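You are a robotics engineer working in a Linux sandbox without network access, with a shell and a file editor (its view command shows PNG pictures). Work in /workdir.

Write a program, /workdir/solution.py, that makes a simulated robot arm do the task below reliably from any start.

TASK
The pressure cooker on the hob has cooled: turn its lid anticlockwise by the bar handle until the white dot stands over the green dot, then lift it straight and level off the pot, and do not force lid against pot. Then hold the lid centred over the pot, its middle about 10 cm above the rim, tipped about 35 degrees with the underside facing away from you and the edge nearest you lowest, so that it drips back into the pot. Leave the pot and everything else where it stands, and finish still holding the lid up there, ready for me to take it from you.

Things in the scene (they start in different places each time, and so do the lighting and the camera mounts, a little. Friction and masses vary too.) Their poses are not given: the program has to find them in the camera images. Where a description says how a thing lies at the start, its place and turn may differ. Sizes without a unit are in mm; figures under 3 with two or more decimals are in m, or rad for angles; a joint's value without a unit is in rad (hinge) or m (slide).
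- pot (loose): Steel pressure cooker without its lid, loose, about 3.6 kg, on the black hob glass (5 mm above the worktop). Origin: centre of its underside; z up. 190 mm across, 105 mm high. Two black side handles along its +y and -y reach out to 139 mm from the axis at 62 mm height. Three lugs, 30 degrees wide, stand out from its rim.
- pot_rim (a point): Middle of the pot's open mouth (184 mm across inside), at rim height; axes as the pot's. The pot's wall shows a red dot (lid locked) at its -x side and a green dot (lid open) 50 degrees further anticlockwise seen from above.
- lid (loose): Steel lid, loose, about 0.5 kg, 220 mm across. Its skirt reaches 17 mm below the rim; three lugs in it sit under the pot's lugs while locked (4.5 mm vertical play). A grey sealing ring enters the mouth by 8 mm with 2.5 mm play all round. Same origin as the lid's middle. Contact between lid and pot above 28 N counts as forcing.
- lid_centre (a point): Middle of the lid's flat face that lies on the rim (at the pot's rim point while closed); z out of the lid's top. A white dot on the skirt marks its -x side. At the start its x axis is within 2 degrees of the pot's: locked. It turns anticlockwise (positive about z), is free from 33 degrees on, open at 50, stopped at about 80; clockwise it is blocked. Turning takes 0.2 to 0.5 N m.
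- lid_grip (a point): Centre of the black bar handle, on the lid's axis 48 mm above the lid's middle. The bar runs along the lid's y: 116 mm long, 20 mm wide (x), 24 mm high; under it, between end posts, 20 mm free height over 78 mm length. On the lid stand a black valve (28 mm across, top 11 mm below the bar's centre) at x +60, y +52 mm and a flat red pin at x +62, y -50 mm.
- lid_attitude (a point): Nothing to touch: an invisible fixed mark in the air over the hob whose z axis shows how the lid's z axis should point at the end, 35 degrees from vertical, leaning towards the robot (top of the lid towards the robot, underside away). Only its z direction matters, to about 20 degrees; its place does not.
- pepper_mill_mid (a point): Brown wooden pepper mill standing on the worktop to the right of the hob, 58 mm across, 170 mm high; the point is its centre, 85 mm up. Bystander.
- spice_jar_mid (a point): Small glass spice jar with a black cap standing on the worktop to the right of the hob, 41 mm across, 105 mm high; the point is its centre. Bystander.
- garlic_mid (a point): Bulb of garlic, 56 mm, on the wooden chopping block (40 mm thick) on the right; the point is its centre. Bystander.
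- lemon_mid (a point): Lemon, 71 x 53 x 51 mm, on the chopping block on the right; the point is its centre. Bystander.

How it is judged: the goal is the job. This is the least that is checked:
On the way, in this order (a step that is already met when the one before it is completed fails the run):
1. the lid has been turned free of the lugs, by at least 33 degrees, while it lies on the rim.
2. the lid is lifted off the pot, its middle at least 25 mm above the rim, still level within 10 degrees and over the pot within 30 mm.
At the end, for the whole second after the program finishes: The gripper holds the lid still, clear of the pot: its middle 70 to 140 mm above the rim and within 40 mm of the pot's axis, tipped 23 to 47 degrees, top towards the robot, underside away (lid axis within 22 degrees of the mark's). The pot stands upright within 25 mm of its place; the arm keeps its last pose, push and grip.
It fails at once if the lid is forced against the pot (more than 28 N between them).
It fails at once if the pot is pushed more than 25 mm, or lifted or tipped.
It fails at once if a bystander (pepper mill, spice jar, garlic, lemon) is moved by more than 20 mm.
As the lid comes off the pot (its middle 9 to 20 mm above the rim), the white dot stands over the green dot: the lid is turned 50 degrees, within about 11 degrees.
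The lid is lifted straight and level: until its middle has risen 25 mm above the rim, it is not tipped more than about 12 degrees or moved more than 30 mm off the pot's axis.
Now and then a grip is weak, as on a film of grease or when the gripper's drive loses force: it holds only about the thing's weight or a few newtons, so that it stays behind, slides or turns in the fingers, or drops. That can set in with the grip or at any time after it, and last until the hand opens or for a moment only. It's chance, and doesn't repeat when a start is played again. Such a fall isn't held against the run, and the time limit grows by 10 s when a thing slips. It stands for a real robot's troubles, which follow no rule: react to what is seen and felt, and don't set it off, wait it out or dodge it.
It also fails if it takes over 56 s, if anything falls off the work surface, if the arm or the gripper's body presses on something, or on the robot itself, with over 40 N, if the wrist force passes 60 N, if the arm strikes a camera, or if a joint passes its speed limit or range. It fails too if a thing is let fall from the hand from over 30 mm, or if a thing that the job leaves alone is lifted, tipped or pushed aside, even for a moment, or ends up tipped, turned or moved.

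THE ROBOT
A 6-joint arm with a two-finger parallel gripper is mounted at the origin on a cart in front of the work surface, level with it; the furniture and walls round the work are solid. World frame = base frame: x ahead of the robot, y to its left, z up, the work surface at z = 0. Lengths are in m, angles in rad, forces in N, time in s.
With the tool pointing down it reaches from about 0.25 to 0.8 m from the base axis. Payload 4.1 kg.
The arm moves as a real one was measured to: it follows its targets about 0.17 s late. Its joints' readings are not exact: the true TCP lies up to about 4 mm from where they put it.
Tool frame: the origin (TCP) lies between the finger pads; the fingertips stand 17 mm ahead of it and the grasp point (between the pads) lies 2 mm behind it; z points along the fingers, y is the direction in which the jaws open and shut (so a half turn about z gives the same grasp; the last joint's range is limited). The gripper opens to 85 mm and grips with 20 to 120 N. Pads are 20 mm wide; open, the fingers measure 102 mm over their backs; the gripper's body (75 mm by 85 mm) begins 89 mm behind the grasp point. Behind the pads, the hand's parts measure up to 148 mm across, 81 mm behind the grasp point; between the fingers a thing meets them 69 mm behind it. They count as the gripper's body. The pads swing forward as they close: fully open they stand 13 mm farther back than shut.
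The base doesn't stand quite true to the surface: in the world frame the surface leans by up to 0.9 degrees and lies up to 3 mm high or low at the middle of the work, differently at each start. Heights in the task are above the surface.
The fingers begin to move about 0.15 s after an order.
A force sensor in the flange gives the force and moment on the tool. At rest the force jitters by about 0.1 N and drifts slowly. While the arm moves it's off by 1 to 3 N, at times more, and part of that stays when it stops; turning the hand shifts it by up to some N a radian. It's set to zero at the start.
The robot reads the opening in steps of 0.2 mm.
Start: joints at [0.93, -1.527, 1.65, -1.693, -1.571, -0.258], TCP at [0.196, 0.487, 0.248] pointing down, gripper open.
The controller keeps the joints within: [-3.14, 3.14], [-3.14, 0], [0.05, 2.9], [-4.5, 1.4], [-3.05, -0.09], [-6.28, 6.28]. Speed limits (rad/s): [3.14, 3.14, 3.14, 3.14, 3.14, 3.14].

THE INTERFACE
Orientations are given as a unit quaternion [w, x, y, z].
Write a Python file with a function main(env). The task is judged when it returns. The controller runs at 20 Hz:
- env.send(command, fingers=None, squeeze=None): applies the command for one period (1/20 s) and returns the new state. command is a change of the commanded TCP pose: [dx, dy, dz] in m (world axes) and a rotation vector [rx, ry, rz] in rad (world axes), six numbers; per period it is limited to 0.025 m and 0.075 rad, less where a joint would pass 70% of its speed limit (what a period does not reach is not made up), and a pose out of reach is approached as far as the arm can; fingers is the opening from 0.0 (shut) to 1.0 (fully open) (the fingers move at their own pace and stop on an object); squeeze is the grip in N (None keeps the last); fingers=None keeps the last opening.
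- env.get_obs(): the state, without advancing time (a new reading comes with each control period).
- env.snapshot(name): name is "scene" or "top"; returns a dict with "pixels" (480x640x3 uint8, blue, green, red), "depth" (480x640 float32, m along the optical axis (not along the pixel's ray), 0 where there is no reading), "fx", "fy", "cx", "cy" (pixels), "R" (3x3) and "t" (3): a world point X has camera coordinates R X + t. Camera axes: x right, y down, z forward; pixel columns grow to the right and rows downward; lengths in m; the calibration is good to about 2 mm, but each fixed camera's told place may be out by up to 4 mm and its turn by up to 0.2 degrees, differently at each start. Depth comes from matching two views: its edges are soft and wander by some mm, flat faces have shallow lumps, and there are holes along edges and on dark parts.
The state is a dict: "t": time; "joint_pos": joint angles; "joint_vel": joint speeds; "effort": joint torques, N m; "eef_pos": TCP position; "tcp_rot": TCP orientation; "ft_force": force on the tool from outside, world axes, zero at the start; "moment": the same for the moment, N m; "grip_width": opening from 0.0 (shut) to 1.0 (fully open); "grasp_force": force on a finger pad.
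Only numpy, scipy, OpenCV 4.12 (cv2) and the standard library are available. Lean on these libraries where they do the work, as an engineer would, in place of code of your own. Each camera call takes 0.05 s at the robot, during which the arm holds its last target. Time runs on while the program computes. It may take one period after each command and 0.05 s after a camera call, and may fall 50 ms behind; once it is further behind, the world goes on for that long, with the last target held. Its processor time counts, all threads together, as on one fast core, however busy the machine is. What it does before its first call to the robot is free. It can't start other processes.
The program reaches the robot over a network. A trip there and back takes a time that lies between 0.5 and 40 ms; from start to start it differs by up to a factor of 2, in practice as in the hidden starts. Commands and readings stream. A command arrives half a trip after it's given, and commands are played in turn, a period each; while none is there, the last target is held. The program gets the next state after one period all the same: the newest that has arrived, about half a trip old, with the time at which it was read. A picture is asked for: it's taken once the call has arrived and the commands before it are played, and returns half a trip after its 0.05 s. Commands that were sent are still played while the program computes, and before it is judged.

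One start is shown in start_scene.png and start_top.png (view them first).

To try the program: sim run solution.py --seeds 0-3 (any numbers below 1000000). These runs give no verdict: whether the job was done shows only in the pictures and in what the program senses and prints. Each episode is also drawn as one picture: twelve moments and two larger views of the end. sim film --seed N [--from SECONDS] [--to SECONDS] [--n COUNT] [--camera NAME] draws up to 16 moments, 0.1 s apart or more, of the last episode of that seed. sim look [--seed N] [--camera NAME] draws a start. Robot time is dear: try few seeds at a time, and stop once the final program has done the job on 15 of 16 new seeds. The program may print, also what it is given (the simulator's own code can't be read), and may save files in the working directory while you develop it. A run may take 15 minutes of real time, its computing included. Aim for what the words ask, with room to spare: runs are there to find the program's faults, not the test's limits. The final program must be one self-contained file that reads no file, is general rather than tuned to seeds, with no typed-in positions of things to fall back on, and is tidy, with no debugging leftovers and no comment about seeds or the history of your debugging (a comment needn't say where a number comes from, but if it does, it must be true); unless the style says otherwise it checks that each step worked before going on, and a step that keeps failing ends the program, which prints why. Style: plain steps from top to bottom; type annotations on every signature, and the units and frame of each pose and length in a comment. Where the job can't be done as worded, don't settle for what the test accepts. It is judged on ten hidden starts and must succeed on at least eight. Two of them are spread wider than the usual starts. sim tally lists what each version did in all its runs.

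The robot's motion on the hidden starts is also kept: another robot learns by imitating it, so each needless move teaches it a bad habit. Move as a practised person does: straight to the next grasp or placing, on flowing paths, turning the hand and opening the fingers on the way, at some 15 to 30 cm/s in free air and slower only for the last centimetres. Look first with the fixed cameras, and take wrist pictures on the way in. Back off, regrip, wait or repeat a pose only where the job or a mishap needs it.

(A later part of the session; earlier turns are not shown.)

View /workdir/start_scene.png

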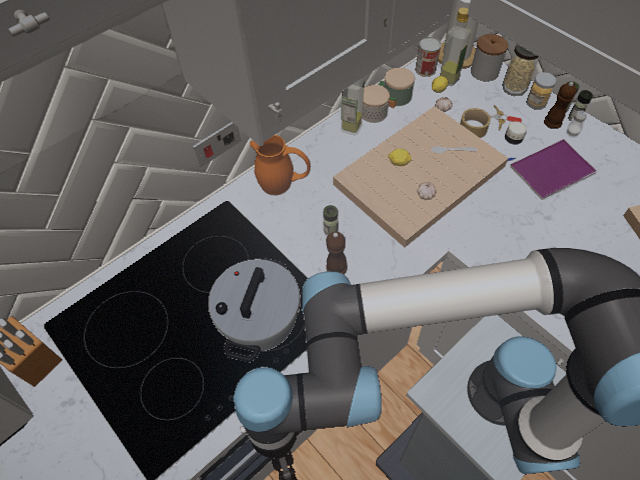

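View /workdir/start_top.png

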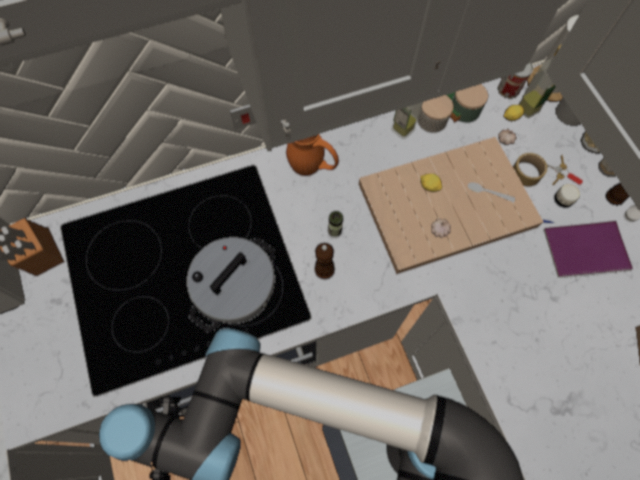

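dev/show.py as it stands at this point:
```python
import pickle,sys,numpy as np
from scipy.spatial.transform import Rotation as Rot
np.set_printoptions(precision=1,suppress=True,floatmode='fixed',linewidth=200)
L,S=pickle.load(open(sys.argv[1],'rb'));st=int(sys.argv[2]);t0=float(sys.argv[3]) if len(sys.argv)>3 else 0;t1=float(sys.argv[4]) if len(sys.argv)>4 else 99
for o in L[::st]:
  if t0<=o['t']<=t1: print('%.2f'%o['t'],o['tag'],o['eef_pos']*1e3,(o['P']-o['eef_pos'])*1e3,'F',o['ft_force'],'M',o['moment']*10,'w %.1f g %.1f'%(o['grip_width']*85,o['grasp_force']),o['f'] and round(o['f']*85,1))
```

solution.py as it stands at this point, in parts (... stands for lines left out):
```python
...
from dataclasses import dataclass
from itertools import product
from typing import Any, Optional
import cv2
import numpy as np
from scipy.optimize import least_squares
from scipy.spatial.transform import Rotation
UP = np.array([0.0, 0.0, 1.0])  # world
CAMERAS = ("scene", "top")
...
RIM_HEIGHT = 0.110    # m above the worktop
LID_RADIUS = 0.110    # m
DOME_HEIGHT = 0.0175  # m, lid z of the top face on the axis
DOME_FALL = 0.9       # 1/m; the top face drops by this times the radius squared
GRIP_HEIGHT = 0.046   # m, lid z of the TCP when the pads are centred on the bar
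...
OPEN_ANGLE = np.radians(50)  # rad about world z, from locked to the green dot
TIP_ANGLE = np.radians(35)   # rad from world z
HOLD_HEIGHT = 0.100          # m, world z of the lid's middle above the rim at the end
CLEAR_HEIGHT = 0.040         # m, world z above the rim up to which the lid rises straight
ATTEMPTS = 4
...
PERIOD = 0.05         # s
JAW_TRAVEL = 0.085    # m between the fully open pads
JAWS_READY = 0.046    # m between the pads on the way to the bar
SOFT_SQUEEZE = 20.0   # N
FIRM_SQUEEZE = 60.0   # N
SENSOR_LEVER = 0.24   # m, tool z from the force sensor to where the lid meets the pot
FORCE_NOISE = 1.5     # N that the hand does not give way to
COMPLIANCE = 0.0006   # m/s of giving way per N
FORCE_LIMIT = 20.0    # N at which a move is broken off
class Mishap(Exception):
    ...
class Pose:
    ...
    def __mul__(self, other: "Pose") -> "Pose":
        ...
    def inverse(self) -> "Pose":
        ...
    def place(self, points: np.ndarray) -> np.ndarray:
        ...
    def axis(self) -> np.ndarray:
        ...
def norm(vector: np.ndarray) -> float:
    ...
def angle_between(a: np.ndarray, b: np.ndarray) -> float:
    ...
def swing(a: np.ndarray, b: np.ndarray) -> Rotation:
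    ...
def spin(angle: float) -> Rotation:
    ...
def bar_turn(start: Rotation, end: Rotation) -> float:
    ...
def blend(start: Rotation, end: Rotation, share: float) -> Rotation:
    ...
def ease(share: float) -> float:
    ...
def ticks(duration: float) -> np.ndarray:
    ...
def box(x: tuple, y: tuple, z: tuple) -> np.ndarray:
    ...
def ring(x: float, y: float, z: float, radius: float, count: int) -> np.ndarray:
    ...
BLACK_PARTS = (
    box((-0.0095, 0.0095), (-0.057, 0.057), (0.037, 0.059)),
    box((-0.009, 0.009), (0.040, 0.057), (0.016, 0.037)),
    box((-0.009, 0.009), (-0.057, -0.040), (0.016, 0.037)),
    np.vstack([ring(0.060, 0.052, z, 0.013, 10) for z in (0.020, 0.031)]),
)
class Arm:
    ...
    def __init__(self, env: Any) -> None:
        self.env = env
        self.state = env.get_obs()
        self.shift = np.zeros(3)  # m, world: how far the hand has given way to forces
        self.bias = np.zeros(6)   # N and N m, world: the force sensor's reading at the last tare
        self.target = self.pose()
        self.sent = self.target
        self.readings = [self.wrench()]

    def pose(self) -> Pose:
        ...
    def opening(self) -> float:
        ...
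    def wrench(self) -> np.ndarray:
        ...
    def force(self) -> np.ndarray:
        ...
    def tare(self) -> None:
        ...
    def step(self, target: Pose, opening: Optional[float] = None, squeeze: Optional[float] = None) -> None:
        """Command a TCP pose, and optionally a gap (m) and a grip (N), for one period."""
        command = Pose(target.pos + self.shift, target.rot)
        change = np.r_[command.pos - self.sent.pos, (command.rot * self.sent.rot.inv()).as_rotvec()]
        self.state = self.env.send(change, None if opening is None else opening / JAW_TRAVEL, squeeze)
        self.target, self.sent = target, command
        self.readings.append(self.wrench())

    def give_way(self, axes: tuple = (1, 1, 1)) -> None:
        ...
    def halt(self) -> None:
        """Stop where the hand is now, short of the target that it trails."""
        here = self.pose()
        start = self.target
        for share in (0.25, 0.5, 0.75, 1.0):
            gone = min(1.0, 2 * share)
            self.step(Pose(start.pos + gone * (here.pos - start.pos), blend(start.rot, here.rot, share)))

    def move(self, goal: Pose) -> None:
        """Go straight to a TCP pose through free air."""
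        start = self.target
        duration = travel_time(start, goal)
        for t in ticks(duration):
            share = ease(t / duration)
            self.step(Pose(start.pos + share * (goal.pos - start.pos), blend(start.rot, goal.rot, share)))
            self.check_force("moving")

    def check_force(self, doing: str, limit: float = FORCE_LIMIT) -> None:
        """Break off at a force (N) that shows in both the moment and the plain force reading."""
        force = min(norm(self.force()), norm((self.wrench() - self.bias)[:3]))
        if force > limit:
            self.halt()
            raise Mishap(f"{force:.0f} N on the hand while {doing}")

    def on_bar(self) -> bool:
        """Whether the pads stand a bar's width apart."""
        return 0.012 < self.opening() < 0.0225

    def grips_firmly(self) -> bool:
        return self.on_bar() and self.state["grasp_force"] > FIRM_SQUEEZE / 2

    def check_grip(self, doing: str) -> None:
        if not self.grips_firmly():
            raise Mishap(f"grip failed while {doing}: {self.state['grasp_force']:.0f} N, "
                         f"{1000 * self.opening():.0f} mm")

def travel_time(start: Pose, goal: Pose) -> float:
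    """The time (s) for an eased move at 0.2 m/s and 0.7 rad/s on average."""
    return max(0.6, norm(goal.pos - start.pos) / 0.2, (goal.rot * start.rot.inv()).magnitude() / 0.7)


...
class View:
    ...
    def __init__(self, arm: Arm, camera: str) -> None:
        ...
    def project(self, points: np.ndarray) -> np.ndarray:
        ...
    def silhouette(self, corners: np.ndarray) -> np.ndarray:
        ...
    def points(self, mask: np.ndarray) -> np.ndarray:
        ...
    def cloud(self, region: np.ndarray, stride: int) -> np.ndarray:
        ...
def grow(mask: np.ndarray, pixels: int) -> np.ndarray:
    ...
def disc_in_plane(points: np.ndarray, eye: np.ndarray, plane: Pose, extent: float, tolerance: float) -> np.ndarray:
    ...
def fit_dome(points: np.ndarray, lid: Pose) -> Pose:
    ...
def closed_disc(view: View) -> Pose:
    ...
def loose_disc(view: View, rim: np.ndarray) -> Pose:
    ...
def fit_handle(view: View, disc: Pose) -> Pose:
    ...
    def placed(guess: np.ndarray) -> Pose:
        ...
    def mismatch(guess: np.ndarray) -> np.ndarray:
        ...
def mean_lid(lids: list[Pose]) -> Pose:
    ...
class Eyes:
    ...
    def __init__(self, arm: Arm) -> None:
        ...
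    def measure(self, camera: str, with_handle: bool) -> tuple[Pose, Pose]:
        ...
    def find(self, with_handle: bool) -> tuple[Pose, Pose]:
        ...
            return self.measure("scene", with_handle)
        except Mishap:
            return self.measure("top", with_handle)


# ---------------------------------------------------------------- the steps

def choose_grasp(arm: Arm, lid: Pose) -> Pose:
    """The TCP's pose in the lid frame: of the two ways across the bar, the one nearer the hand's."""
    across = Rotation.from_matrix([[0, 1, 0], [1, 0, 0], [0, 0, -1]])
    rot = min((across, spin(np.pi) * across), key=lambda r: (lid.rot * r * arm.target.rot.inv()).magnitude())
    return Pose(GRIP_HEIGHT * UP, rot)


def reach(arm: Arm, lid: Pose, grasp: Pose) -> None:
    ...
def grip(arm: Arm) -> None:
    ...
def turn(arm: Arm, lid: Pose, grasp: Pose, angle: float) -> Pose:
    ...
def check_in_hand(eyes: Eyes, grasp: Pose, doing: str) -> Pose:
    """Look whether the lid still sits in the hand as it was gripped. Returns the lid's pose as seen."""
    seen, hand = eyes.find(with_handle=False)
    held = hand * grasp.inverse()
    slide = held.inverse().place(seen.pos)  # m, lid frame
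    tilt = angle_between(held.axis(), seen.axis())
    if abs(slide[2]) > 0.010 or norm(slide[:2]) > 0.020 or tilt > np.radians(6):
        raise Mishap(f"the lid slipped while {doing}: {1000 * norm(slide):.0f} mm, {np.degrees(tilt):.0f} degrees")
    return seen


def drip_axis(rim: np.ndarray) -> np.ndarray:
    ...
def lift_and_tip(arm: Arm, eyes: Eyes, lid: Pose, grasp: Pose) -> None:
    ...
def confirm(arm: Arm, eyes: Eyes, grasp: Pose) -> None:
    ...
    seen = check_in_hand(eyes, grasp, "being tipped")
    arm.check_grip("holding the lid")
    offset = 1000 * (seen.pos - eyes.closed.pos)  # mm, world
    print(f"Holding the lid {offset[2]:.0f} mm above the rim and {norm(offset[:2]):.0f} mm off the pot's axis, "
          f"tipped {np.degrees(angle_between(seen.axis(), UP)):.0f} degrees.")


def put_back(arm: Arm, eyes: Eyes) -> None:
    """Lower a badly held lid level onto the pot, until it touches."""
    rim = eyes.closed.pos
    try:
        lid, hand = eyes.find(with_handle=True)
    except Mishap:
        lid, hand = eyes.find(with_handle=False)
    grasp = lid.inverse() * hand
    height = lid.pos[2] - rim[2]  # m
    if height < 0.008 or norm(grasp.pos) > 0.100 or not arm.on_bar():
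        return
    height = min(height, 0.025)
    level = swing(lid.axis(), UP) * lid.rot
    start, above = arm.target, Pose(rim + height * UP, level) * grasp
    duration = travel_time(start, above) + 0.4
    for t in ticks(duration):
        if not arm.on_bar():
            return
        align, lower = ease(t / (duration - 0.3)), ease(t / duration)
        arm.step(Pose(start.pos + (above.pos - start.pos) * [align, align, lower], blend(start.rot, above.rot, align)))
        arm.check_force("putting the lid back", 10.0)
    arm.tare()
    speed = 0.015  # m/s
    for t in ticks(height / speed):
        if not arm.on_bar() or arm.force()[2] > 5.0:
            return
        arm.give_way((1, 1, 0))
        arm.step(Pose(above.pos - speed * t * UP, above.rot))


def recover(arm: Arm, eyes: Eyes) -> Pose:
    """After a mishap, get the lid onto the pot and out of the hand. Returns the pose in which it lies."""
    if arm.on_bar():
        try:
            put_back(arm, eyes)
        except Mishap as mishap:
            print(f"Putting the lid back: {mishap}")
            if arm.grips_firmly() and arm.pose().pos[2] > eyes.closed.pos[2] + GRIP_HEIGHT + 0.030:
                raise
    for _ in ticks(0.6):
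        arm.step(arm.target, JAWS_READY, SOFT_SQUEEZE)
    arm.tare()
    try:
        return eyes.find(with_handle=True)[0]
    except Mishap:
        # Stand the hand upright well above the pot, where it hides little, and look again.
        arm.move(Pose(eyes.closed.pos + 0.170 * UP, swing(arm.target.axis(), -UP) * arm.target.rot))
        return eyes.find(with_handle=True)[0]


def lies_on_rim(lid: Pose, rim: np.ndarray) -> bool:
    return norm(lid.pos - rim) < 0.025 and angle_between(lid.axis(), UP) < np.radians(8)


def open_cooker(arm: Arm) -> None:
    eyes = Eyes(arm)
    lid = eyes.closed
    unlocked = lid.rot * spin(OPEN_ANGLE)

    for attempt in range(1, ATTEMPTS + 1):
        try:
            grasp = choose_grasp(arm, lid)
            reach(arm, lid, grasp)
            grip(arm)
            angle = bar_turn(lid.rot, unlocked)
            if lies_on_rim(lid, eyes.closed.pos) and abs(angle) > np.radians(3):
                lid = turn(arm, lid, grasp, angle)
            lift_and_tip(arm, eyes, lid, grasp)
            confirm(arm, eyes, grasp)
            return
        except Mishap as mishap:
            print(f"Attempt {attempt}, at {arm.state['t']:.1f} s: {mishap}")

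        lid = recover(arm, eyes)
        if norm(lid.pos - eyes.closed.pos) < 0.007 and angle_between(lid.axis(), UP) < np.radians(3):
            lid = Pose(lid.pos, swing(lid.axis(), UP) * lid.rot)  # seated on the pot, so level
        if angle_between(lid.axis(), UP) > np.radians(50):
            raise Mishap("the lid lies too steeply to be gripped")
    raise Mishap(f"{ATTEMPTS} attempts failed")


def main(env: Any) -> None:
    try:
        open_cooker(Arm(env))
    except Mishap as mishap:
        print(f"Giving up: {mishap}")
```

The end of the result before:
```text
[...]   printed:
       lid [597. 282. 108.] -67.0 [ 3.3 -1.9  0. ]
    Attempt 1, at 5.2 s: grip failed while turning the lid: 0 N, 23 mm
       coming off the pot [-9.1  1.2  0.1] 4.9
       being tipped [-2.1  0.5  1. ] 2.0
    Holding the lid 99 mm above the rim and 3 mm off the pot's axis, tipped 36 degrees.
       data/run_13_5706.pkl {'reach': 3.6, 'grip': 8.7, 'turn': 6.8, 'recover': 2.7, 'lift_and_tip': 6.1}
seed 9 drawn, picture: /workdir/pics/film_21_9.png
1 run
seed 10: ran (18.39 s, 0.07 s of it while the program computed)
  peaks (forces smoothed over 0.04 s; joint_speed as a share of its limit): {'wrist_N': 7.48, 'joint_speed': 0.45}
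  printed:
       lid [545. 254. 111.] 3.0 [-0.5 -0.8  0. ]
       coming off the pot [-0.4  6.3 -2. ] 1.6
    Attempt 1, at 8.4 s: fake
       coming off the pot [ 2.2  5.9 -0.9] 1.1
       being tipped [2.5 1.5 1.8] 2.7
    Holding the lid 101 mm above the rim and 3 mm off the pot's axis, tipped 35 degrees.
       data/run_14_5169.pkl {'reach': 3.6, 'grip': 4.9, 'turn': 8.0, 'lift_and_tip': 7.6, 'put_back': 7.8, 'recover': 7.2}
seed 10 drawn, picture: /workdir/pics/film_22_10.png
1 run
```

```bash
cd /workdir; sim film --seed 6 --from 7.8 --to 13.8 --n 16 --camera scene; python3 dev/show.py data/run_14_5169.pkl 2 8.3 15 | cut -c1-170;  python3 dev/show.py data/run_11_5048.pkl 2 8 15 | cut -c1-170
```

View /workdir/pics/film_19_7.png

```text
picture: /workdir/pics/part_0_6.png
8.38 lift_and_tip [517.1 248.1 248.9] [0.2 0.0 0.8] F [ 2.7 -2.0 -5.3] M [-3.3 20.4 -0.3] w 17.0 g 58.9 None
8.53 put_back [516.9 248.1 248.8] [0.4 0.1 0.9] F [ 2.0 -2.2 -5.4] M [-3.4 20.5 -0.3] w 17.0 g 58.9 None
8.63 put_back [516.9 248.1 248.7] [1.0 0.2 0.1] F [ 1.7 -2.1 -5.0] M [-3.4 20.0 -0.5] w 17.0 g 58.9 None
8.73 put_back [517.3 248.2 247.9] [ 2.6  0.4 -2.1] F [ 1.6 -2.2 -5.7] M [-3.5 20.6 -0.3] w 17.0 g 58.9 None
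8.83 put_back [518.7 248.4 245.9] [ 4.5  0.6 -5.4] F [ 0.6 -2.0 -6.3] M [-3.2 19.4 -0.4] w 17.0 g 58.9 None
8.93 put_back [521.5 248.8 241.9] [ 5.8  0.8 -9.0] F [-0.0 -2.7 -5.5] M [-2.5 17.4 -0.7] w 17.0 g 58.9 None
9.03 put_back [525.6 249.4 235.7] [  6.3   0.8 -12.0] F [ 1.0 -2.0 -5.0] M [-1.9 14.3 -0.4] w 17.0 g 58.9 None
9.13 put_back [530.0 250.1 227.7] [  5.7   0.8 -14.2] F [ 1.8 -1.8 -5.5] M [-0.9 10.6 -0.7] w 17.0 g 58.9 None
9.23 put_back [534.1 250.7 218.6] [  4.5   0.6 -14.9] F [ 1.6 -3.5 -4.4] M [ 0.2  6.5 -0.9] w 17.0 g 58.9 None
9.33 put_back [537.1 251.1 209.0] [  2.8   0.4 -14.0] F [ 2.3 -4.4 -6.1] M [ 1.0  3.8 -1.1] w 17.0 g 58.9 None
9.43 put_back [539.0 251.3 200.0] [  1.3   0.2 -11.7] F [ 0.8 -2.9 -5.3] M [ 1.3  1.4 -0.8] w 17.0 g 58.9 None
9.53 put_back [539.7 251.4 192.2] [ 0.5  0.1 -8.4] F [ 1.0 -1.9 -5.6] M [ 1.4  1.1 -1.1] w 17.0 g 58.9 None
9.63 put_back [539.9 251.4 186.7] [ 0.3  0.1 -4.9] F [ 1.0 -1.4 -5.4] M [ 1.4  1.0 -0.7] w 17.0 g 58.9 None
9.73 put_back [539.9 251.4 183.2] [ 0.3  0.1 -1.8] F [ 1.0 -2.6 -4.9] M [ 1.5  0.9 -1.1] w 17.0 g 58.9 None
9.83 put_back [539.9 251.4 181.7] [ 0.3  0.1 -1.0] F [ 0.4 -2.3 -4.5] M [ 1.3  0.9 -0.8] w 17.0 g 58.9 None
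9.93 put_back [539.9 251.5 180.7] [ 0.3  0.1 -1.6] F [ 0.2 -2.5 -4.4] M [ 1.6  0.6 -1.0] w 17.0 g 58.9 None
10.03 put_back [539.9 251.5 179.5] [ 0.3  0.0 -1.8] F [ 0.2 -2.5 -4.8] M [ 1.6  0.7 -0.8] w 17.0 g 58.9 None
10.13 put_back [539.9 251.5 178.0] [ 0.3  0.0 -1.9] F [ 0.6 -2.5 -5.0] M [ 1.5  1.0 -0.9] w 17.0 g 58.9 None
10.23 put_back [539.9 251.5 176.6] [ 0.3  0.0 -1.9] F [ 0.9 -2.8 -4.5] M [ 1.4  0.8 -1.0] w 17.0 g 58.9 None
10.33 put_back [540.0 251.5 175.1] [ 0.3 -0.0 -1.9] F [ 1.2 -2.1 -5.0] M [ 3.4 -0.1 -0.9] w 17.0 g 58.9 None
10.43 put_back [540.0 251.5 173.6] [ 0.3 -0.0 -1.9] F [ 1.1 -2.1 -5.0] M [ 3.9 -0.2 -0.7] w 17.0 g 58.9 None
10.53 put_back [540.0 251.6 172.1] [ 0.2 -0.1 -2.0] F [ 1.1 -1.8 -5.4] M [ 4.1 -0.5 -0.7] w 17.0 g 58.9 None
10.63 put_back [540.0 251.6 170.6] [ 0.3 -0.1 -1.9] F [ 1.3 -1.9 -4.8] M [ 4.3 -0.4 -0.8] w 17.0 g 58.9 None
10.73 put_back [540.0 251.6 169.2] [ 0.2 -0.1 -2.0] F [ 1.4 -1.8 -4.4] M [ 4.4 -0.6 -0.9] w 17.0 g 58.9 None
10.83 put_back [540.0 251.6 167.6] [ 0.3 -0.1 -2.0] F [ 0.9 -2.2 -4.4] M [ 4.5 -0.8 -1.0] w 17.0 g 58.9 None
10.93 put_back [539.9 251.6 166.1] [ 0.3 -0.1 -1.9] F [ 0.9 -1.9 -4.4] M [ 4.3 -0.7 -0.8] w 17.0 g 58.9 None
11.03 put_back [540.0 251.6 164.6] [ 0.2 -0.1 -1.9] F [ 0.3 -2.3 -5.1] M [ 4.4 -0.7 -1.1] w 17.0 g 58.9 None
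11.13 put_back [540.0 251.6 163.1] [ 0.2 -0.1 -2.0] F [ 1.5 -1.6 -4.2] M [ 4.2 -0.5 -0.7] w 17.0 g 58.9 None
11.23 put_back [540.0 251.6 161.6] [ 0.2 -0.0 -2.0] F [ 1.5 -2.3 -5.0] M [ 4.3 -0.1 -0.8] w 17.0 g 58.9 None
11.33 put_back [540.0 251.5 160.2] [ 0.2 -0.0 -2.0] F [ 1.2 -3.3 -1.5] M [ 2.2  1.0 -1.0] w 17.0 g 59.3 None
11.43 recover [540.2 251.5 159.1] [-0.0 -0.0 -1.7] F [ 1.1 -4.2  3.3] M [ 2.7  2.4 -0.7] w 17.0 g 59.7 46.0
11.53 recover [540.4 251.5 158.4] [-0.2 -0.0 -0.9] F [ 2.2 -4.0  5.2] M [ 3.4  1.7 -0.8] w 17.0 g 60.0 46.0
11.63 recover [540.2 251.5 157.7] [-0.0  0.0 -0.2] F [ 1.1 -2.7  1.1] M [ 1.1  0.3 -0.9] w 30.4 g 0.0 46.0
11.73 recover [540.2 251.5 157.5] [ 0.0 -0.0 -0.1] F [ 1.1 -2.9  0.7] M [ 1.1  0.3 -1.0] w 45.0 g 0.0 46.0
11.83 recover [540.2 251.5 157.5] [-0.0  0.0 -0.0] F [ 1.1 -2.6  0.7] M [ 0.9  0.3 -0.9] w 45.9 g 0.0 46.0
11.93 recover [540.2 251.5 157.4] [-0.0 -0.0  0.0] F [ 0.9 -2.6  0.6] M [ 1.0  0.3 -0.8] w 45.9 g 0.0 46.0
12.08 reach [540.2 251.5 157.4] [ 0.0  0.0 -0.0] F [ 1.1 -2.7  0.5] M [ 1.1  0.3 -1.1] w 45.9 g 0.0 46.0
12.18 reach [540.2 251.5 157.4] [ 0.1  0.2 -0.0] F [ 0.8 -2.7  0.3] M [ 0.9  0.3 -1.0] w 45.9 g 0.0 46.0
12.28 reach [540.3 251.6 157.4] [ 0.5  0.5 -0.0] F [ 1.0 -3.1  0.1] M [ 1.0  0.6 -1.0] w 45.9 g 0.0 46.0
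12.38 reach [540.6 252.0 157.4] [ 0.7  0.7 -0.0] F [ 1.0 -3.1  0.9] M [ 1.1  0.2 -1.2] w 45.9 g 0.0 46.0
12.48 reach [541.0 252.4 157.4] [ 0.7  0.7 -0.0] F [ 0.7 -2.6  0.2] M [ 0.9  0.4 -1.0] w 45.9 g 0.0 46.0
12.58 reach [541.5 252.8 157.4] [ 0.4  0.5 -0.1] F [ 0.6 -2.6  0.2] M [ 0.6  0.3 -0.9] w 45.9 g 0.0 46.0
12.68 reach [541.8 253.0 157.3] [ 0.2  0.2 -0.2] F [ 1.0 -2.9  0.2] M [ 0.5  0.2 -0.7] w 45.9 g 0.0 46.0
12.78 reach [541.9 253.1 157.2] [ 0.0  0.1 -0.3] F [ 1.1 -2.8  0.6] M [ 0.7  0.1 -1.0] w 45.9 g 0.0 46.0
12.88 reach [541.9 253.2 157.0] [ 0.0  0.0 -0.1] F [ 0.8 -3.0  0.9] M [ 0.5  0.1 -0.9] w 45.9 g 0.0 46.0
12.98 grip [541.9 253.2 157.0] [-0.0  0.0 -0.0] F [ 1.2 -2.9  0.6] M [ 0.6  0.1 -1.1] w 45.9 g 0.0 44.5
13.08 grip [542.0 253.2 157.0] [-0.0  0.0 -0.0] F [ 1.0 -2.9  0.6] M [ 0.6 -0.1 -1.0] w 45.9 g 0.0 41.5
13.18 grip [542.0 253.2 157.0] [-0.0 -0.0 -0.0] F [ 0.7 -2.7  0.7] M [ 0.5  0.1 -0.9] w 43.1 g 0.0 38.5
13.28 grip [541.9 253.2 156.9] [ 0.0  0.0 -0.0] F [ 1.0 -2.6  0.6] M [ 0.7 -0.1 -1.1] w 40.0 g 0.0 35.5
13.38 grip [541.9 253.2 156.9] [ 0.0 -0.0  0.0] F [ 0.8 -2.7  0.6] M [ 0.5  0.0 -1.0] w 37.0 g 0.0 32.5
13.48 grip [542.0 253.2 156.9] [-0.0 -0.0 -0.0] F [ 1.2 -3.1  0.6] M [ 0.6  0.2 -1.0] w 34.1 g 0.0 29.5
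13.58 grip [541.9 253.2 156.9] [-0.0  0.0  0.0] F [ 0.7 -2.8  0.4] M [ 0.4 -0.0 -0.8] w 31.1 g 0.0 26.5
13.68 grip [542.0 253.2 156.9] [-0.0  0.0 -0.0] F [ 0.9 -2.7  0.5] M [ 0.6 -0.1 -1.0] w 28.1 g 0.0 23.5
13.78 grip [542.0 253.2 156.9] [-0.0  0.0 -0.0] F [ 1.0 -2.6  0.7] M [ 0.6  0.2 -1.0] w 25.0 g 0.0 20.5
13.88 grip [542.0 253.2 157.0] [-0.0  0.1 -0.0] F [ 1.2 -2.5  0.7] M [ 0.9 -0.2 -1.0] w 22.0 g 0.0 17.5
13.98 grip [542.0 253.2 157.0] [-0.0  0.0 -0.1] F [ 0.4 -3.2  2.2] M [-1.4  2.5 -1.7] w 19.3 g 13.3 0.0
14.08 lift_and_tip [542.1 253.2 157.3] [-0.1  0.0 -0.4] F [ 0.0 -3.3  4.7] M [-2.4  4.4 -1.5] w 17.2 g 57.6 None
14.18 lift_and_tip [542.0 253.2 157.3] [-0.1 -0.0 -0.1] F [ 0.7 -3.1  4.1] M [-1.6  2.9 -1.4] w 17.2 g 58.7 None
14.28 lift_and_tip [542.0 253.2 157.3] [-0.1 -0.0  0.8] F [ 1.8 -2.4  0.8] M [-0.4 -1.3 -1.3] w 17.2 g 58.7 None
14.38 lift_and_tip [541.7 253.1 157.5] [0.2 0.1 2.6] F [ 0.6 -2.3 -4.8] M [ 0.1  0.0 -0.9] w 17.0 g 58.8 None
14.48 lift_and_tip [541.6 253.1 158.6] [0.3 0.1 4.4] F [ 0.9 -2.9 -6.0] M [ 0.6  0.6 -1.2] w 17.0 g 58.8 None
14.58 lift_and_tip [541.6 253.1 161.0] [0.3 0.1 6.3] F [ 1.2 -2.7 -5.8] M [ 0.6  0.7 -0.7] w 17.0 g 58.8 None
14.68 lift_and_tip [541.6 253.1 164.5] [0.3 0.1 8.1] F [ 0.9 -1.7 -5.8] M [ 0.5  0.5 -0.7] w 17.0 g 58.8 None
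14.78 lift_and_tip [541.6 253.1 169.1] [0.3 0.1 9.9] F [ 0.5 -1.9 -7.3] M [ 0.6  0.9 -1.0] w 17.0 g 58.8 None
14.88 lift_and_tip [541.6 253.1 174.8] [ 0.3  0.0 11.5] F [ 1.2 -2.9 -5.9] M [ 0.7  0.7 -1.0] w 17.0 g 58.8 None
14.98 lift_and_tip [541.6 253.1 181.5] [ 0.3  0.1 12.8] F [ 1.2 -2.7 -6.5] M [ 0.6  0.9 -1.0] w 17.0 g 58.8 None
8.00 lift_and_tip [509.4 268.8 251.5] [-2.6 -0.7 -0.0] F [-2.9 -0.8 -5.5] M [-3.7 16.9 -0.2] w 17.0 g 58.9 30.0
8.10 lift_and_tip [507.7 268.4 250.8] [-1.4 -0.4  0.2] F [-4.1 -0.7 -5.0] M [-4.1 17.8  0.0] w 17.0 g 58.9 30.0
8.20 recover [506.7 268.1 250.7] [-0.6 -0.2  0.2] F [-4.9 -1.4 -3.9] M [-6.0 18.5 -0.9] w 29.4 g 1.4 30.0
8.30 recover [506.3 268.0 250.9] [-0.2 -0.1  0.0] F [-3.3  0.2 -1.2] M [-2.4 10.1  0.2] w 30.0 g 0.0 30.0
8.40 recover [506.2 268.0 250.9] [-0.1 -0.0  0.0] F [-3.0  0.4 -0.5] M [-2.3  9.9  0.1] w 30.0 g 0.0 30.0
8.50 recover [506.1 268.0 250.9] [-0.0 -0.0 -0.0] F [-3.2  0.5 -0.7] M [-2.5 10.1  0.2] w 30.0 g 0.0 46.0
8.60 recover [506.1 268.0 250.9] [ 0.0 -0.0 -0.0] F [-3.2  0.5 -0.3] M [-2.3  9.8  0.3] w 35.9 g 0.0 46.0
8.70 recover [506.1 268.0 250.9] [ 0.0 -0.0 -0.0] F [-2.9  0.5 -0.2] M [-2.3  9.8  0.4] w 45.9 g 0.0 46.0
8.85 reach [506.1 267.9 250.9] [0.1 0.0 0.0] F [-3.1  0.6 -0.2] M [-2.3  9.9  0.2] w 45.9 g 0.0 46.0
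8.95 reach [506.1 268.0 250.9] [1.2 0.5 0.0] F [-3.5  1.1 -0.4] M [-2.4 10.0  0.4] w 45.9 g 0.0 46.0
9.05 reach [506.8 268.4 250.6] [4.0 1.8 0.1] F [-3.8 -0.3 -0.6] M [-2.6 10.6  0.1] w 45.9 g 0.0 46.0
9.15 reach [509.4 269.6 250.4] [7.2 3.3 0.1] F [-5.4 -0.3 -0.1] M [-2.6 10.2 -0.1] w 45.9 g 0.0 46.0
9.25 reach [514.4 271.8 250.1] [ 9.5  4.5 -0.6] F [-5.2 -1.2 -0.4] M [-2.3  9.0  0.0] w 45.9 g 0.0 46.0
9.35 reach [521.2 274.9 249.3] [10.0  4.9 -3.3] F [-3.8 -0.0 -0.7] M [-1.6  6.9 -0.2] w 45.9 g 0.0 46.0
9.45 reach [528.5 278.2 247.2] [ 8.7  4.5 -7.5] F [-4.8 -0.2  0.1] M [-1.2  4.9 -0.4] w 45.9 g 0.0 46.0
9.55 reach [534.8 281.2 242.6] [  6.1   3.4 -12.0] F [-3.9  0.4  1.0] M [-0.4  1.9 -0.0] w 45.9 g 0.0 46.0
9.65 reach [539.1 283.3 235.1] [  3.0   2.0 -15.7] F [-3.2  0.5  0.5] M [-0.0  0.8 -0.2] w 45.9 g 0.0 46.0
9.75 reach [541.4 284.6 225.4] [  0.5   0.8 -18.0] F [-4.0 -1.2  0.7] M [ 0.0  0.0 -0.5] w 45.9 g 0.0 46.0
9.85 reach [541.9 285.1 214.2] [ -0.5   0.2 -18.6] F [-5.1  0.0  0.1] M [ 0.1  0.6 -0.3] w 45.9 g 0.0 46.0
9.95 reach [541.7 285.3 202.9] [ -0.7  -0.0 -17.3] F [-4.8 -0.9 -0.3] M [-0.2  0.4 -0.1] w 45.9 g 0.0 46.0
10.05 reach [541.3 285.3 192.2] [ -0.6  -0.1 -14.1] F [-4.7  0.2  1.3] M [ 0.2  0.3 -0.0] w 45.9 g 0.0 46.0
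10.15 reach [541.0 285.2 183.4] [-0.4 -0.0 -9.9] F [-4.3 -0.6  1.0] M [-0.0  0.5 -0.4] w 45.9 g 0.0 46.0
10.25 reach [540.7 285.2 177.3] [-0.1 -0.0 -5.4] F [-4.4 -0.6  0.2] M [-0.2  0.7 -0.2] w 45.9 g 0.0 46.0
10.35 reach [540.6 285.2 173.9] [-0.1 -0.0 -2.2] F [-5.5 -0.2  0.1] M [-0.1  0.7 -0.2] w 45.9 g 0.0 46.0
10.45 grip [540.5 285.2 172.4] [ 0.0  0.0 -0.7] F [-5.2 -0.3  0.6] M [-0.1  0.7 -0.1] w 45.9 g 0.0 43.0
10.55 grip [540.5 285.2 171.9] [ 0.0 -0.0 -0.2] F [-4.8 -0.3  0.9] M [-0.0  0.5 -0.2] w 44.6 g 0.0 40.0
10.65 grip [540.5 285.2 171.8] [ 0.0 -0.0 -0.1] F [-4.9 -0.5  0.8] M [-0.2  0.8 -0.4] w 41.5 g 0.0 37.0
10.75 grip [540.5 285.2 171.7] [ 0.0 -0.0 -0.0] F [-5.4 -0.6  1.0] M [ 0.1  0.7 -0.3] w 38.5 g 0.0 34.0
10.85 grip [540.5 285.2 171.7] [-0.0 -0.0 -0.0] F [-5.3 -0.3  1.2] M [ 0.1  0.6 -0.2] w 35.5 g 0.0 31.0
10.95 grip [540.5 285.2 171.7] [ 0.0 -0.0 -0.0] F [-5.4 -0.2  0.9] M [-0.0  0.5 -0.2] w 32.6 g 0.0 28.0
11.05 grip [540.5 285.2 171.7] [ 0.0  0.0 -0.0] F [-5.5 -0.4  1.2] M [-0.2  0.6 -0.3] w 29.6 g 0.0 25.0
11.15 grip [540.5 285.2 171.7] [ 0.0 -0.0  0.0] F [-5.4 -0.5  0.8] M [ 0.0  0.6 -0.2] w 26.5 g 0.0 22.0
11.25 grip [540.5 285.2 171.7] [ 0.0  0.0 -0.0] F [-5.2 -0.4  1.1] M [-0.0  0.6 -0.2] w 23.5 g 0.1 19.0
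11.35 grip [540.4 285.3 171.8] [ 0.1 -0.1 -0.1] F [-6.6 -0.0  2.9] M [ 0.1  6.5 -1.2] w 20.7 g 5.0 16.0
11.45 grip [540.3 285.3 172.0] [ 0.1 -0.1 -0.1] F [-7.9  0.6  5.9] M [-0.7 13.5 -2.8] w 18.3 g 37.6 0.0
11.55 grip [540.2 285.3 172.2] [-0.1 -0.2  0.0] F [-8.0  0.7  6.9] M [-1.6 15.5 -2.9] w 17.2 g 58.5 0.0
11.65 grip [540.0 285.3 172.3] [-0.2 -0.2  0.2] F [-7.2  0.2  5.1] M [-1.5 11.9 -2.4] w 17.2 g 58.2 0.0
11.75 lift_and_tip [539.8 285.3 172.5] [-0.2 -0.1  0.1] F [-6.1  0.2  3.7] M [-1.3  8.4 -2.0] w 17.0 g 58.2 None
11.85 lift_and_tip [539.6 285.2 172.6] [-0.1 -0.1  0.3] F [-5.2 -0.0  2.3] M [-1.9  6.2 -1.5] w 17.0 g 58.2 None
11.95 lift_and_tip [539.5 285.1 172.8] [ 0.0 -0.0  1.1] F [-5.0 -0.5 -0.1] M [-1.0  4.4 -1.0] w 17.0 g 58.2 None
12.05 lift_and_tip [539.3 285.1 173.1] [0.2 0.0 2.6] F [-5.1  0.0 -4.0] M [ 0.7  1.2 -0.2] w 17.0 g 58.3 None
12.15 lift_and_tip [539.2 285.1 174.4] [0.3 0.0 4.5] F [-4.8 -0.6 -5.1] M [ 0.2  0.8 -0.2] w 17.0 g 58.3 None
12.25 lift_and_tip [539.2 285.1 176.8] [0.3 0.1 6.3] F [-4.7 -1.1 -5.1] M [ 0.1  0.6 -0.4] w 17.0 g 58.3 None
12.35 lift_and_tip [539.2 285.1 180.3] [0.3 0.0 8.1] F [-4.5 -1.5 -4.0] M [ 0.2  0.2 -0.5] w 17.0 g 58.3 None
12.45 lift_and_tip [539.2 285.1 185.0] [0.3 0.1 9.8] F [-4.9 -0.3 -5.0] M [ 0.4  0.5 -0.1] w 17.0 g 58.3 None
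12.55 lift_and_tip [539.3 285.1 190.6] [ 0.2  0.0 11.2] F [-4.4 -0.5 -4.9] M [ 0.2  0.6 -0.3] w 17.0 g 58.3 None
12.65 lift_and_tip [539.3 285.1 197.2] [ 0.2  0.0 12.3] F [-5.1 -0.6 -5.1] M [ 0.4  0.8 -0.2] w 17.0 g 58.3 None
12.81 lift_and_tip [539.3 285.1 206.8] [ 0.1 -0.0 10.5] F [-5.4 -0.5 -5.5] M [ 0.1  0.7 -0.3] w 17.0 g 58.3 None
12.91 lift_and_tip [539.2 285.0 212.8] [-0.4 -0.2 12.4] F [-4.8 -0.7 -5.3] M [ 0.2  0.3 -0.3] w 17.0 g 58.3 None
13.01 lift_and_tip [538.9 284.8 220.0] [-1.5 -0.7 12.7] F [-5.3 -0.8 -5.6] M [ 0.2  0.6 -0.4] w 17.0 g 58.3 None
13.11 lift_and_tip [538.0 284.3 227.4] [-2.9 -1.4 12.2] F [-4.2 -0.4 -4.5] M [ 0.2  1.1 -0.4] w 17.0 g 58.2 None
13.21 lift_and_tip [536.3 283.5 234.5] [-4.4 -2.1 11.0] F [-3.2  0.2 -5.2] M [ 0.1  1.6 -0.1] w 17.0 g 58.3 None
13.31 lift_and_tip [533.7 282.2 240.9] [-5.7 -2.7  9.2] F [-3.8 -1.5 -5.8] M [-0.4  3.3 -0.3] w 17.0 g 58.3 None
13.41 lift_and_tip [530.5 280.6 246.2] [-6.7 -3.2  7.1] F [-5.2 -0.3 -5.1] M [-0.9  5.4  0.0] w 17.0 g 58.3 None
13.51 lift_and_tip [526.7 278.7 250.2] [-7.2 -3.5  4.9] F [-3.9  0.9 -5.4] M [-1.3  7.4 -0.1] w 17.0 g 58.3 None
13.61 lift_and_tip [522.6 276.7 252.7] [-7.2 -3.5  2.7] F [-3.4  0.7 -5.5] M [-1.8  9.8  0.0] w 17.0 g 58.3 None
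13.71 lift_and_tip [518.4 274.6 253.9] [-6.7 -3.3  1.0] F [-4.0 -0.2 -5.6] M [-2.6 12.1  0.1] w 17.0 g 58.3 None
13.81 lift_and_tip [514.6 272.7 253.8] [-5.7 -2.9 -0.1] F [-3.1 -0.4 -4.9] M [-3.2 14.2  0.0] w 17.0 g 58.3 None
13.91 lift_and_tip [511.2 271.0 253.1] [-4.3 -2.2 -0.4] F [-3.9 -0.4 -5.4] M [-3.7 16.2  0.0] w 17.0 g 58.3 None
14.01 lift_and_tip [508.5 269.7 252.3] [-2.8 -1.5 -0.2] F [-3.8 -0.2 -5.5] M [-4.1 17.3  0.0] w 17.0 g 58.3 None
14.11 lift_and_tip [506.5 268.7 251.5] [-1.4 -0.8  0.3] F [-4.3  0.2 -5.1] M [-4.1 18.6  0.1] w 17.0 g 58.3 None
14.21 lift_and_tip [505.4 268.2 251.1] [-0.3 -0.3  0.7] F [-3.2  0.5 -5.2] M [-4.2 18.7  0.1] w 17.0 g 58.4 None
14.31 lift_and_tip [504.9 267.9 251.0] [ 0.1 -0.1  0.8] F [-3.4  0.8 -4.9] M [-3.9 18.8  0.2] w 17.0 g 58.4 None
```

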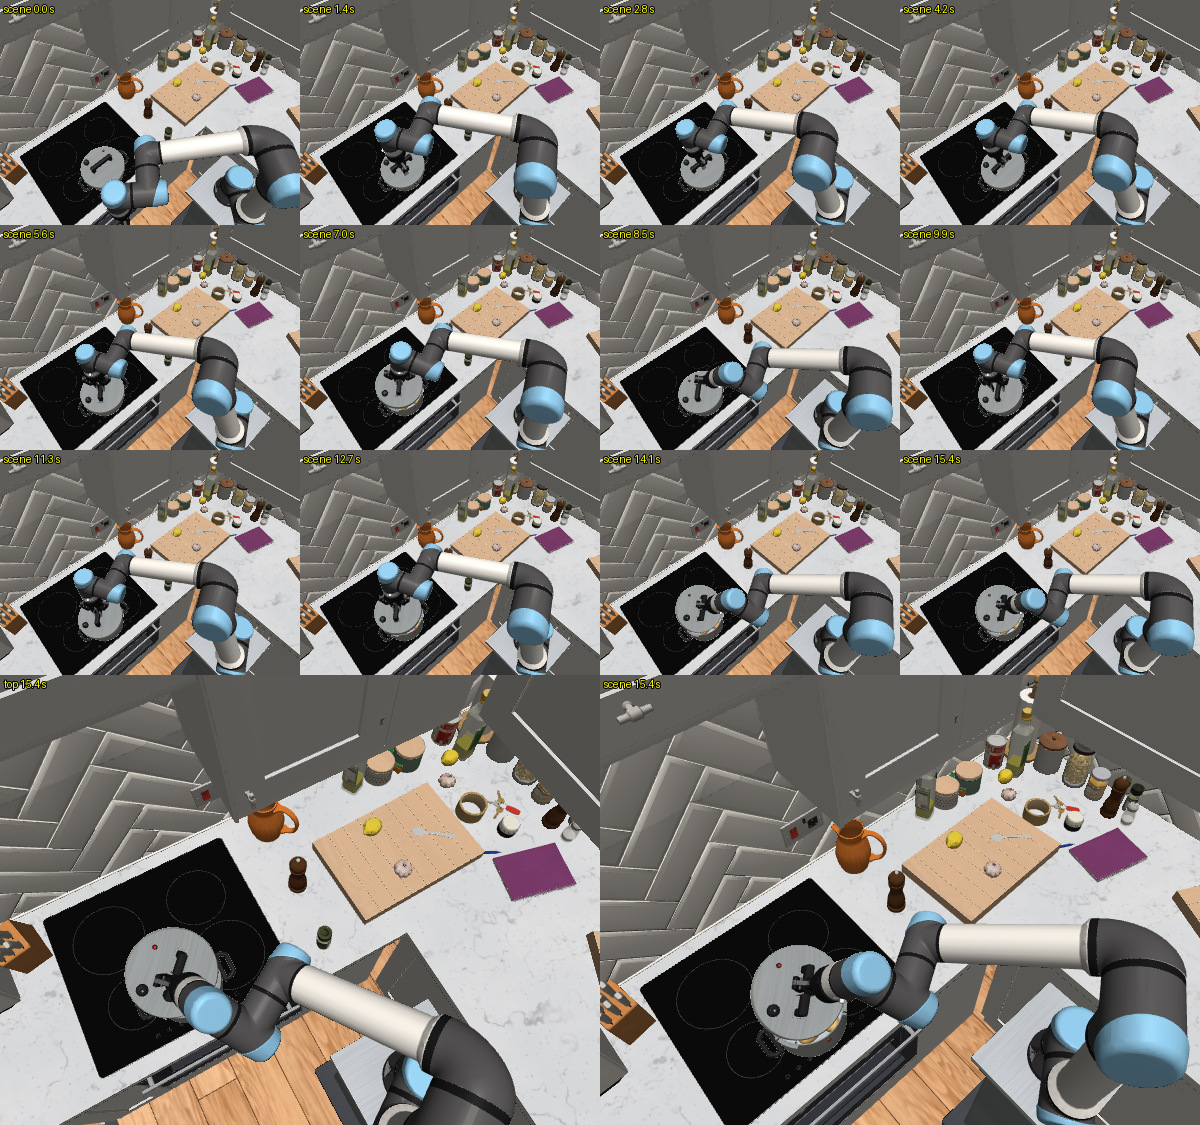

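```bash
cd /workdir; python3 - <<'E'
s=open('solution.py').read()
def rep(a,b):
    global s
    assert s.count(a)==1,a
    s=s.replace(a,b)
rep('''        command = Pose(target.pos + self.shift, target.rot)
        change = np.r_[command.pos - self.sent.pos, (command.rot * self.sent.rot.inv()).as_rotvec()]
        self.state = self.env.send(change, None if opening is None else opening / JAW_TRAVEL, squeeze)
        self.target, self.sent = target, command
''','''        travel = target.pos + self.shift - self.sent.pos   # m, world
        twist = (target.rot * self.sent.rot.inv()).as_rotvec()  # rad, world
        share = 1 / max(1.0, norm(travel) / 0.024, norm(twist) / 0.07)  # within the controller's limits
        fingers = None if opening is None else opening / JAW_TRAVEL
        self.state = self.env.send(share * np.r_[travel, twist], fingers, squeeze)
        self.sent = Pose(self.sent.pos + share * travel, Rotation.from_rotvec(share * twist) * self.sent.rot)
        self.target = target
''')
rep('''        self.target = self.pose()
        self.sent = self.target
''','''        self.target = self.pose()  # the TCP pose last asked for
        self.sent = self.target    # the controller's TCP target, which includes the shift
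''')
rep('''        start = self.target
        for share in (0.25, 0.5, 0.75, 1.0):
            gone = min(1.0, 2 * share)
            self.step(Pose(start.pos + gone * (here.pos - start.pos), blend(start.rot, here.rot, share)))
''','''        for _ in ticks(0.2):
            self.step(here)
''')
rep('''    def on_bar(self) -> bool:
        """Whether the pads stand a bar's width apart."""
        return 0.012 < self.opening() < 0.0225

    def grips_firmly(self) -> bool:
        return self.on_bar() and self.state["grasp_force"] > FIRM_SQUEEZE / 2
''','''    def is_empty(self) -> bool:
        """Whether the jaws have shut on nothing."""
        return self.opening() < 0.010

    def grips_firmly(self) -> bool:
        """Whether the pads stand a bar's width apart and press on it."""
        return 0.012 < self.opening() < 0.0225 and self.state["grasp_force"] > FIRM_SQUEEZE / 2
''')
rep('at 0.2 m/s and','at 0.17 m/s and'); rep('start.pos) / 0.2,','start.pos) / 0.17,')
rep('tilt > np.radians(6)','tilt > np.radians(8)')
rep('''def choose_grasp(''','''def look_for_cooker(arm: Arm) -> Eyes:
    """Find the closed lid. If the arm hides it, swing the arm aside about its base and look again."""
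    try:
        return Eyes(arm)
    except Mishap as mishap:
        print(f"Looking again: {mishap}")
    arm.move(Pose(np.zeros(3), spin(np.radians(25))) * arm.target)
    return Eyes(arm)


def choose_grasp(''')
i=s.index('def put_back');j=s.index('def main(')
s=s[:i]+'''def put_back(arm: Arm, eyes: Eyes) -> None:
    """Lower a badly held lid level onto the pot, until it touches or leaves the fingers."""
    rim = eyes.closed.pos
    try:
        lid, hand = eyes.find(with_handle=True)
    except Mishap:
        lid, hand = eyes.find(with_handle=False)
    grasp = lid.inverse() * hand
    height = min(lid.pos[2] - rim[2], 0.025)  # m, world z above the rim from which it goes down slowly
    if height < 0.008 or norm(grasp.pos) > 0.100:
        return

    start, above = arm.target, Pose(rim + height * UP, swing(lid.axis(), UP) * lid.rot) * grasp
    duration = travel_time(start, above) + 0.3
    arm.tare()
    for t in ticks(duration):
        if arm.is_empty():
            return
        align, lower = ease(t / (duration - 0.3)), ease(t / duration)
        arm.step(Pose(start.pos + (above.pos - start.pos) * [align, align, lower], blend(start.rot, above.rot, align)))
        arm.check_force("putting the lid back", 14.0)

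    speed = 0.015  # m/s
    arm.tare()
    for t in ticks(height / speed):
        if arm.is_empty() or arm.force()[2] > 4.0:
            return
        arm.give_way((1, 1, 0))
        arm.step(Pose(above.pos - speed * t * UP, above.rot))


def recover(arm: Arm, eyes: Eyes, lifted: bool) -> Pose:
    """After a mishap, get the lid onto the pot and out of the hand. Returns the pose in which it lies."""
    rim = eyes.closed.pos
    if lifted and not arm.is_empty():
        try:
            put_back(arm, eyes)
        except Mishap as mishap:
            print(f"Putting the lid back: {mishap}")
            if not arm.is_empty() and arm.pose().pos[2] > rim[2] + GRIP_HEIGHT + 0.030:
                raise Mishap("the lid is too high to be let go") from mishap
    for _ in ticks(0.6):
        arm.step(arm.target, JAWS_READY, SOFT_SQUEEZE)

    try:
        lid, _ = eyes.find(with_handle=True)
    except Mishap:
        # Stand the hand upright well above the pot, where it hides little, and look again.
        arm.move(Pose(rim + 0.170 * UP, swing(arm.target.axis(), -UP) * arm.target.rot))
        lid, _ = eyes.find(with_handle=True)

    tilt = angle_between(lid.axis(), UP)
    if tilt > np.radians(50):
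        raise Mishap("the lid lies too steeply to be gripped")
    if abs(lid.pos[2] - rim[2]) < 0.005 and norm(lid.pos - rim) < 0.010 and tilt < np.radians(6):
        return Pose(lid.pos, swing(lid.axis(), UP) * lid.rot)  # seated in the pot's mouth, so level
    return lid


def lies_on_rim(lid: Pose, rim: np.ndarray) -> bool:
    return norm(lid.pos - rim) < 0.025 and angle_between(lid.axis(), UP) < np.radians(8)


def open_cooker(arm: Arm) -> None:
    eyes = look_for_cooker(arm)
    lid = eyes.closed
    unlocked = lid.rot * spin(OPEN_ANGLE)

    for attempt in range(1, ATTEMPTS + 1):
        lifted = False
        try:
            grasp = choose_grasp(arm, lid)
            reach(arm, lid, grasp)
            grip(arm)
            angle = bar_turn(lid.rot, unlocked)
            if lies_on_rim(lid, eyes.closed.pos) and abs(angle) > np.radians(3):
                lid = turn(arm, lid, grasp, angle)
            lifted = True
            lift_and_tip(arm, eyes, lid, grasp)
            confirm(arm, eyes, grasp)
            return
        except Mishap as mishap:
            print(f"Attempt {attempt}, at {arm.state['t']:.1f} s: {mishap}")
        lid = recover(arm, eyes, lifted)
    raise Mishap(f"{ATTEMPTS} attempts failed")


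'''+s[j:]
open('solution.py','w').write(s)
E
python3 dev/mk.py g "
_lk=look_for_cooker
def look_for_cooker(arm):
    arm.move(Pose(arm.target.pos+[.09,-.01,0],arm.target.rot))
    for _ in range(6):arm.step(arm.target)
    return _lk(arm)
"
python3 dev/mk.py h "DROP=('lift_and_tip',1.7,0.15,24)"
sim run dev/g.py --seeds 7,11; sim run dev/h.py --seeds 12,13; sim tally
```

```text
seed 7: ran (10.13 s, 0.07 s of it while the program computed)
  peaks (forces smoothed over 0.04 s; joint_speed as a share of its limit): {'wrist_N': 5.19, 'joint_speed': 0.34}
  printed:
    scene camera: too little of the lid in sight
       lid [492. 414. 110.] 0.0 [0. 0. 0.]
       coming off the pot [-4.4  1.5 -2.7] 2.8
       being tipped [-2.2 -0.5  0.6] 1.1
    Holding the lid 99 mm above the rim and 3 mm off the pot's axis, tipped 34 degrees.
       data/run_15_4670.pkl {'move': 1.9, 'look_for_cooker': 0.9, 'reach': 3.5, 'grip': 1.9, 'turn': 3.3, 'lift_and_tip': 7.6}
seed 11: ran (11.32 s, 0.07 s of it while the program computed)
  peaks (forces smoothed over 0.04 s; joint_speed as a share of its limit): {'wrist_N': 8.53, 'joint_speed': 0.32}
  printed:
       lid [493. 281. 110.] -26.0 [-1.  -0.6  0. ]
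       coming off the pot [-3.6  6.4 -6.5] 0.7
       being tipped [ 2.5  2.6 -1.7] 1.3
    Holding the lid 99 mm above the rim and 4 mm off the pot's axis, tipped 34 degrees.
       data/run_16_4711.pkl {'move': 1.8, 'look_for_cooker': 1.6, 'reach': 2.6, 'grip': 6.9, 'turn': 4.9, 'lift_and_tip': 5.6}
seed 7 drawn, picture: /workdir/pics/film_24_7.png
seed 11 drawn, picture: /workdir/pics/film_24_11.png
2 run
seed 12: ran (15.61 s, 0.09 s of it while the program computed)
  peaks (forces smoothed over 0.04 s; joint_speed as a share of its limit): {'wrist_N': 9.74, 'joint_speed': 0.37}
  printed:
       lid [535. 311. 108.] -84.0 [-0.1  1.8  0. ]
       coming off the pot [-7.2 -1.9 -1. ] 2.5
    Attempt 1, at 8.0 s: grip failed while lifting the lid: 0 N, 23 mm
       coming off the pot [-5.5 -5.5 -3.4] 2.5
       being tipped [-0.1  5.1 -0.8] 1.5
    Holding the lid 101 mm above the rim and 5 mm off the pot's axis, tipped 34 degrees.
       data/run_17_5095.pkl {'reach': 3.4, 'grip': 6.5, 'turn': 2.8, 'lift_and_tip': 5.7, 'put_back': 2.3, 'recover': 1.5}
seed 13: ran (16.06 s, 0.08 s of it while the program computed)
  peaks (forces smoothed over 0.04 s; joint_speed as a share of its limit): {'wrist_N': 10.83, 'joint_speed': 0.48}
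  printed:
       lid [615. 309. 111.] 67.0 [3.9 1.  0. ]
       coming off the pot [ 5.6  2.9 -1.4] 0.6
    Attempt 1, at 8.3 s: grip failed while lifting the lid: 0 N, 23 mm
       coming off the pot [ 4.5  1.4 -1.1] 1.0
       being tipped [-0.6 -3.6 -3.8] 2.8
    Holding the lid 98 mm above the rim and 5 mm off the pot's axis, tipped 35 degrees.
       data/run_18_5880.pkl {'reach': 7.2, 'grip': 9.9, 'turn': 7.1, 'lift_and_tip': 9.0, 'put_back': 5.1, 'recover': 5.9}
seed 12 drawn, picture: /workdir/pics/film_26_12.png
seed 13 drawn, picture: /workdir/pics/film_26_13.png
2 run
version 1, dev/cap.py: 6 runs, on seeds 0-5; peak wrist force 0 N, highest fall 0 mm, largest shift of a thing to be left alone 0 mm
version 2, dev/exp1.py: 1 runs, on seeds 2; peak wrist force 7 N, highest fall 0 mm, largest shift of a thing to be left alone 0 mm
version 3, dev/log.py: 6 runs, on seeds 0-5; peak wrist force 10 N, highest fall 0 mm, largest shift of a thing to be left alone 2 mm
version 4, dev/a.py: 2 runs, on seeds 0,4; peak wrist force 7 N, highest fall 0 mm, largest shift of a thing to be left alone 0 mm
version 5, dev/b.py: 2 runs, on seeds 0,4; peak wrist force 11 N, highest fall 0 mm, largest shift of a thing to be left alone 3 mm
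version 6, dev/c.py: 2 runs, on seeds 6-7; peak wrist force 8 N, highest fall 45 mm, largest shift of a thing to be left alone 0 mm
version 7, dev/d.py: 1 runs, on seeds 8; peak wrist force 5 N, highest fall 2 mm, largest shift of a thing to be left alone 0 mm
version 8, dev/e.py: 1 runs, on seeds 9; peak wrist force 10 N, highest fall 0 mm, largest shift of a thing to be left alone 2 mm
version 9, dev/f.py: 1 runs, on seeds 10; peak wrist force 8 N, highest fall 0 mm, largest shift of a thing to be left alone 0 mm
version 10, dev/g.py: 2 runs, on seeds 7,11; peak wrist force 8 N, highest fall 0 mm, largest shift of a thing to be left alone 4 mm
version 11, dev/h.py: 2 runs, on seeds 12-13; peak wrist force 11 N, highest fall 30 mm, largest shift of a thing to be left alone 1 mm
The program as it stands hasn't run.
```

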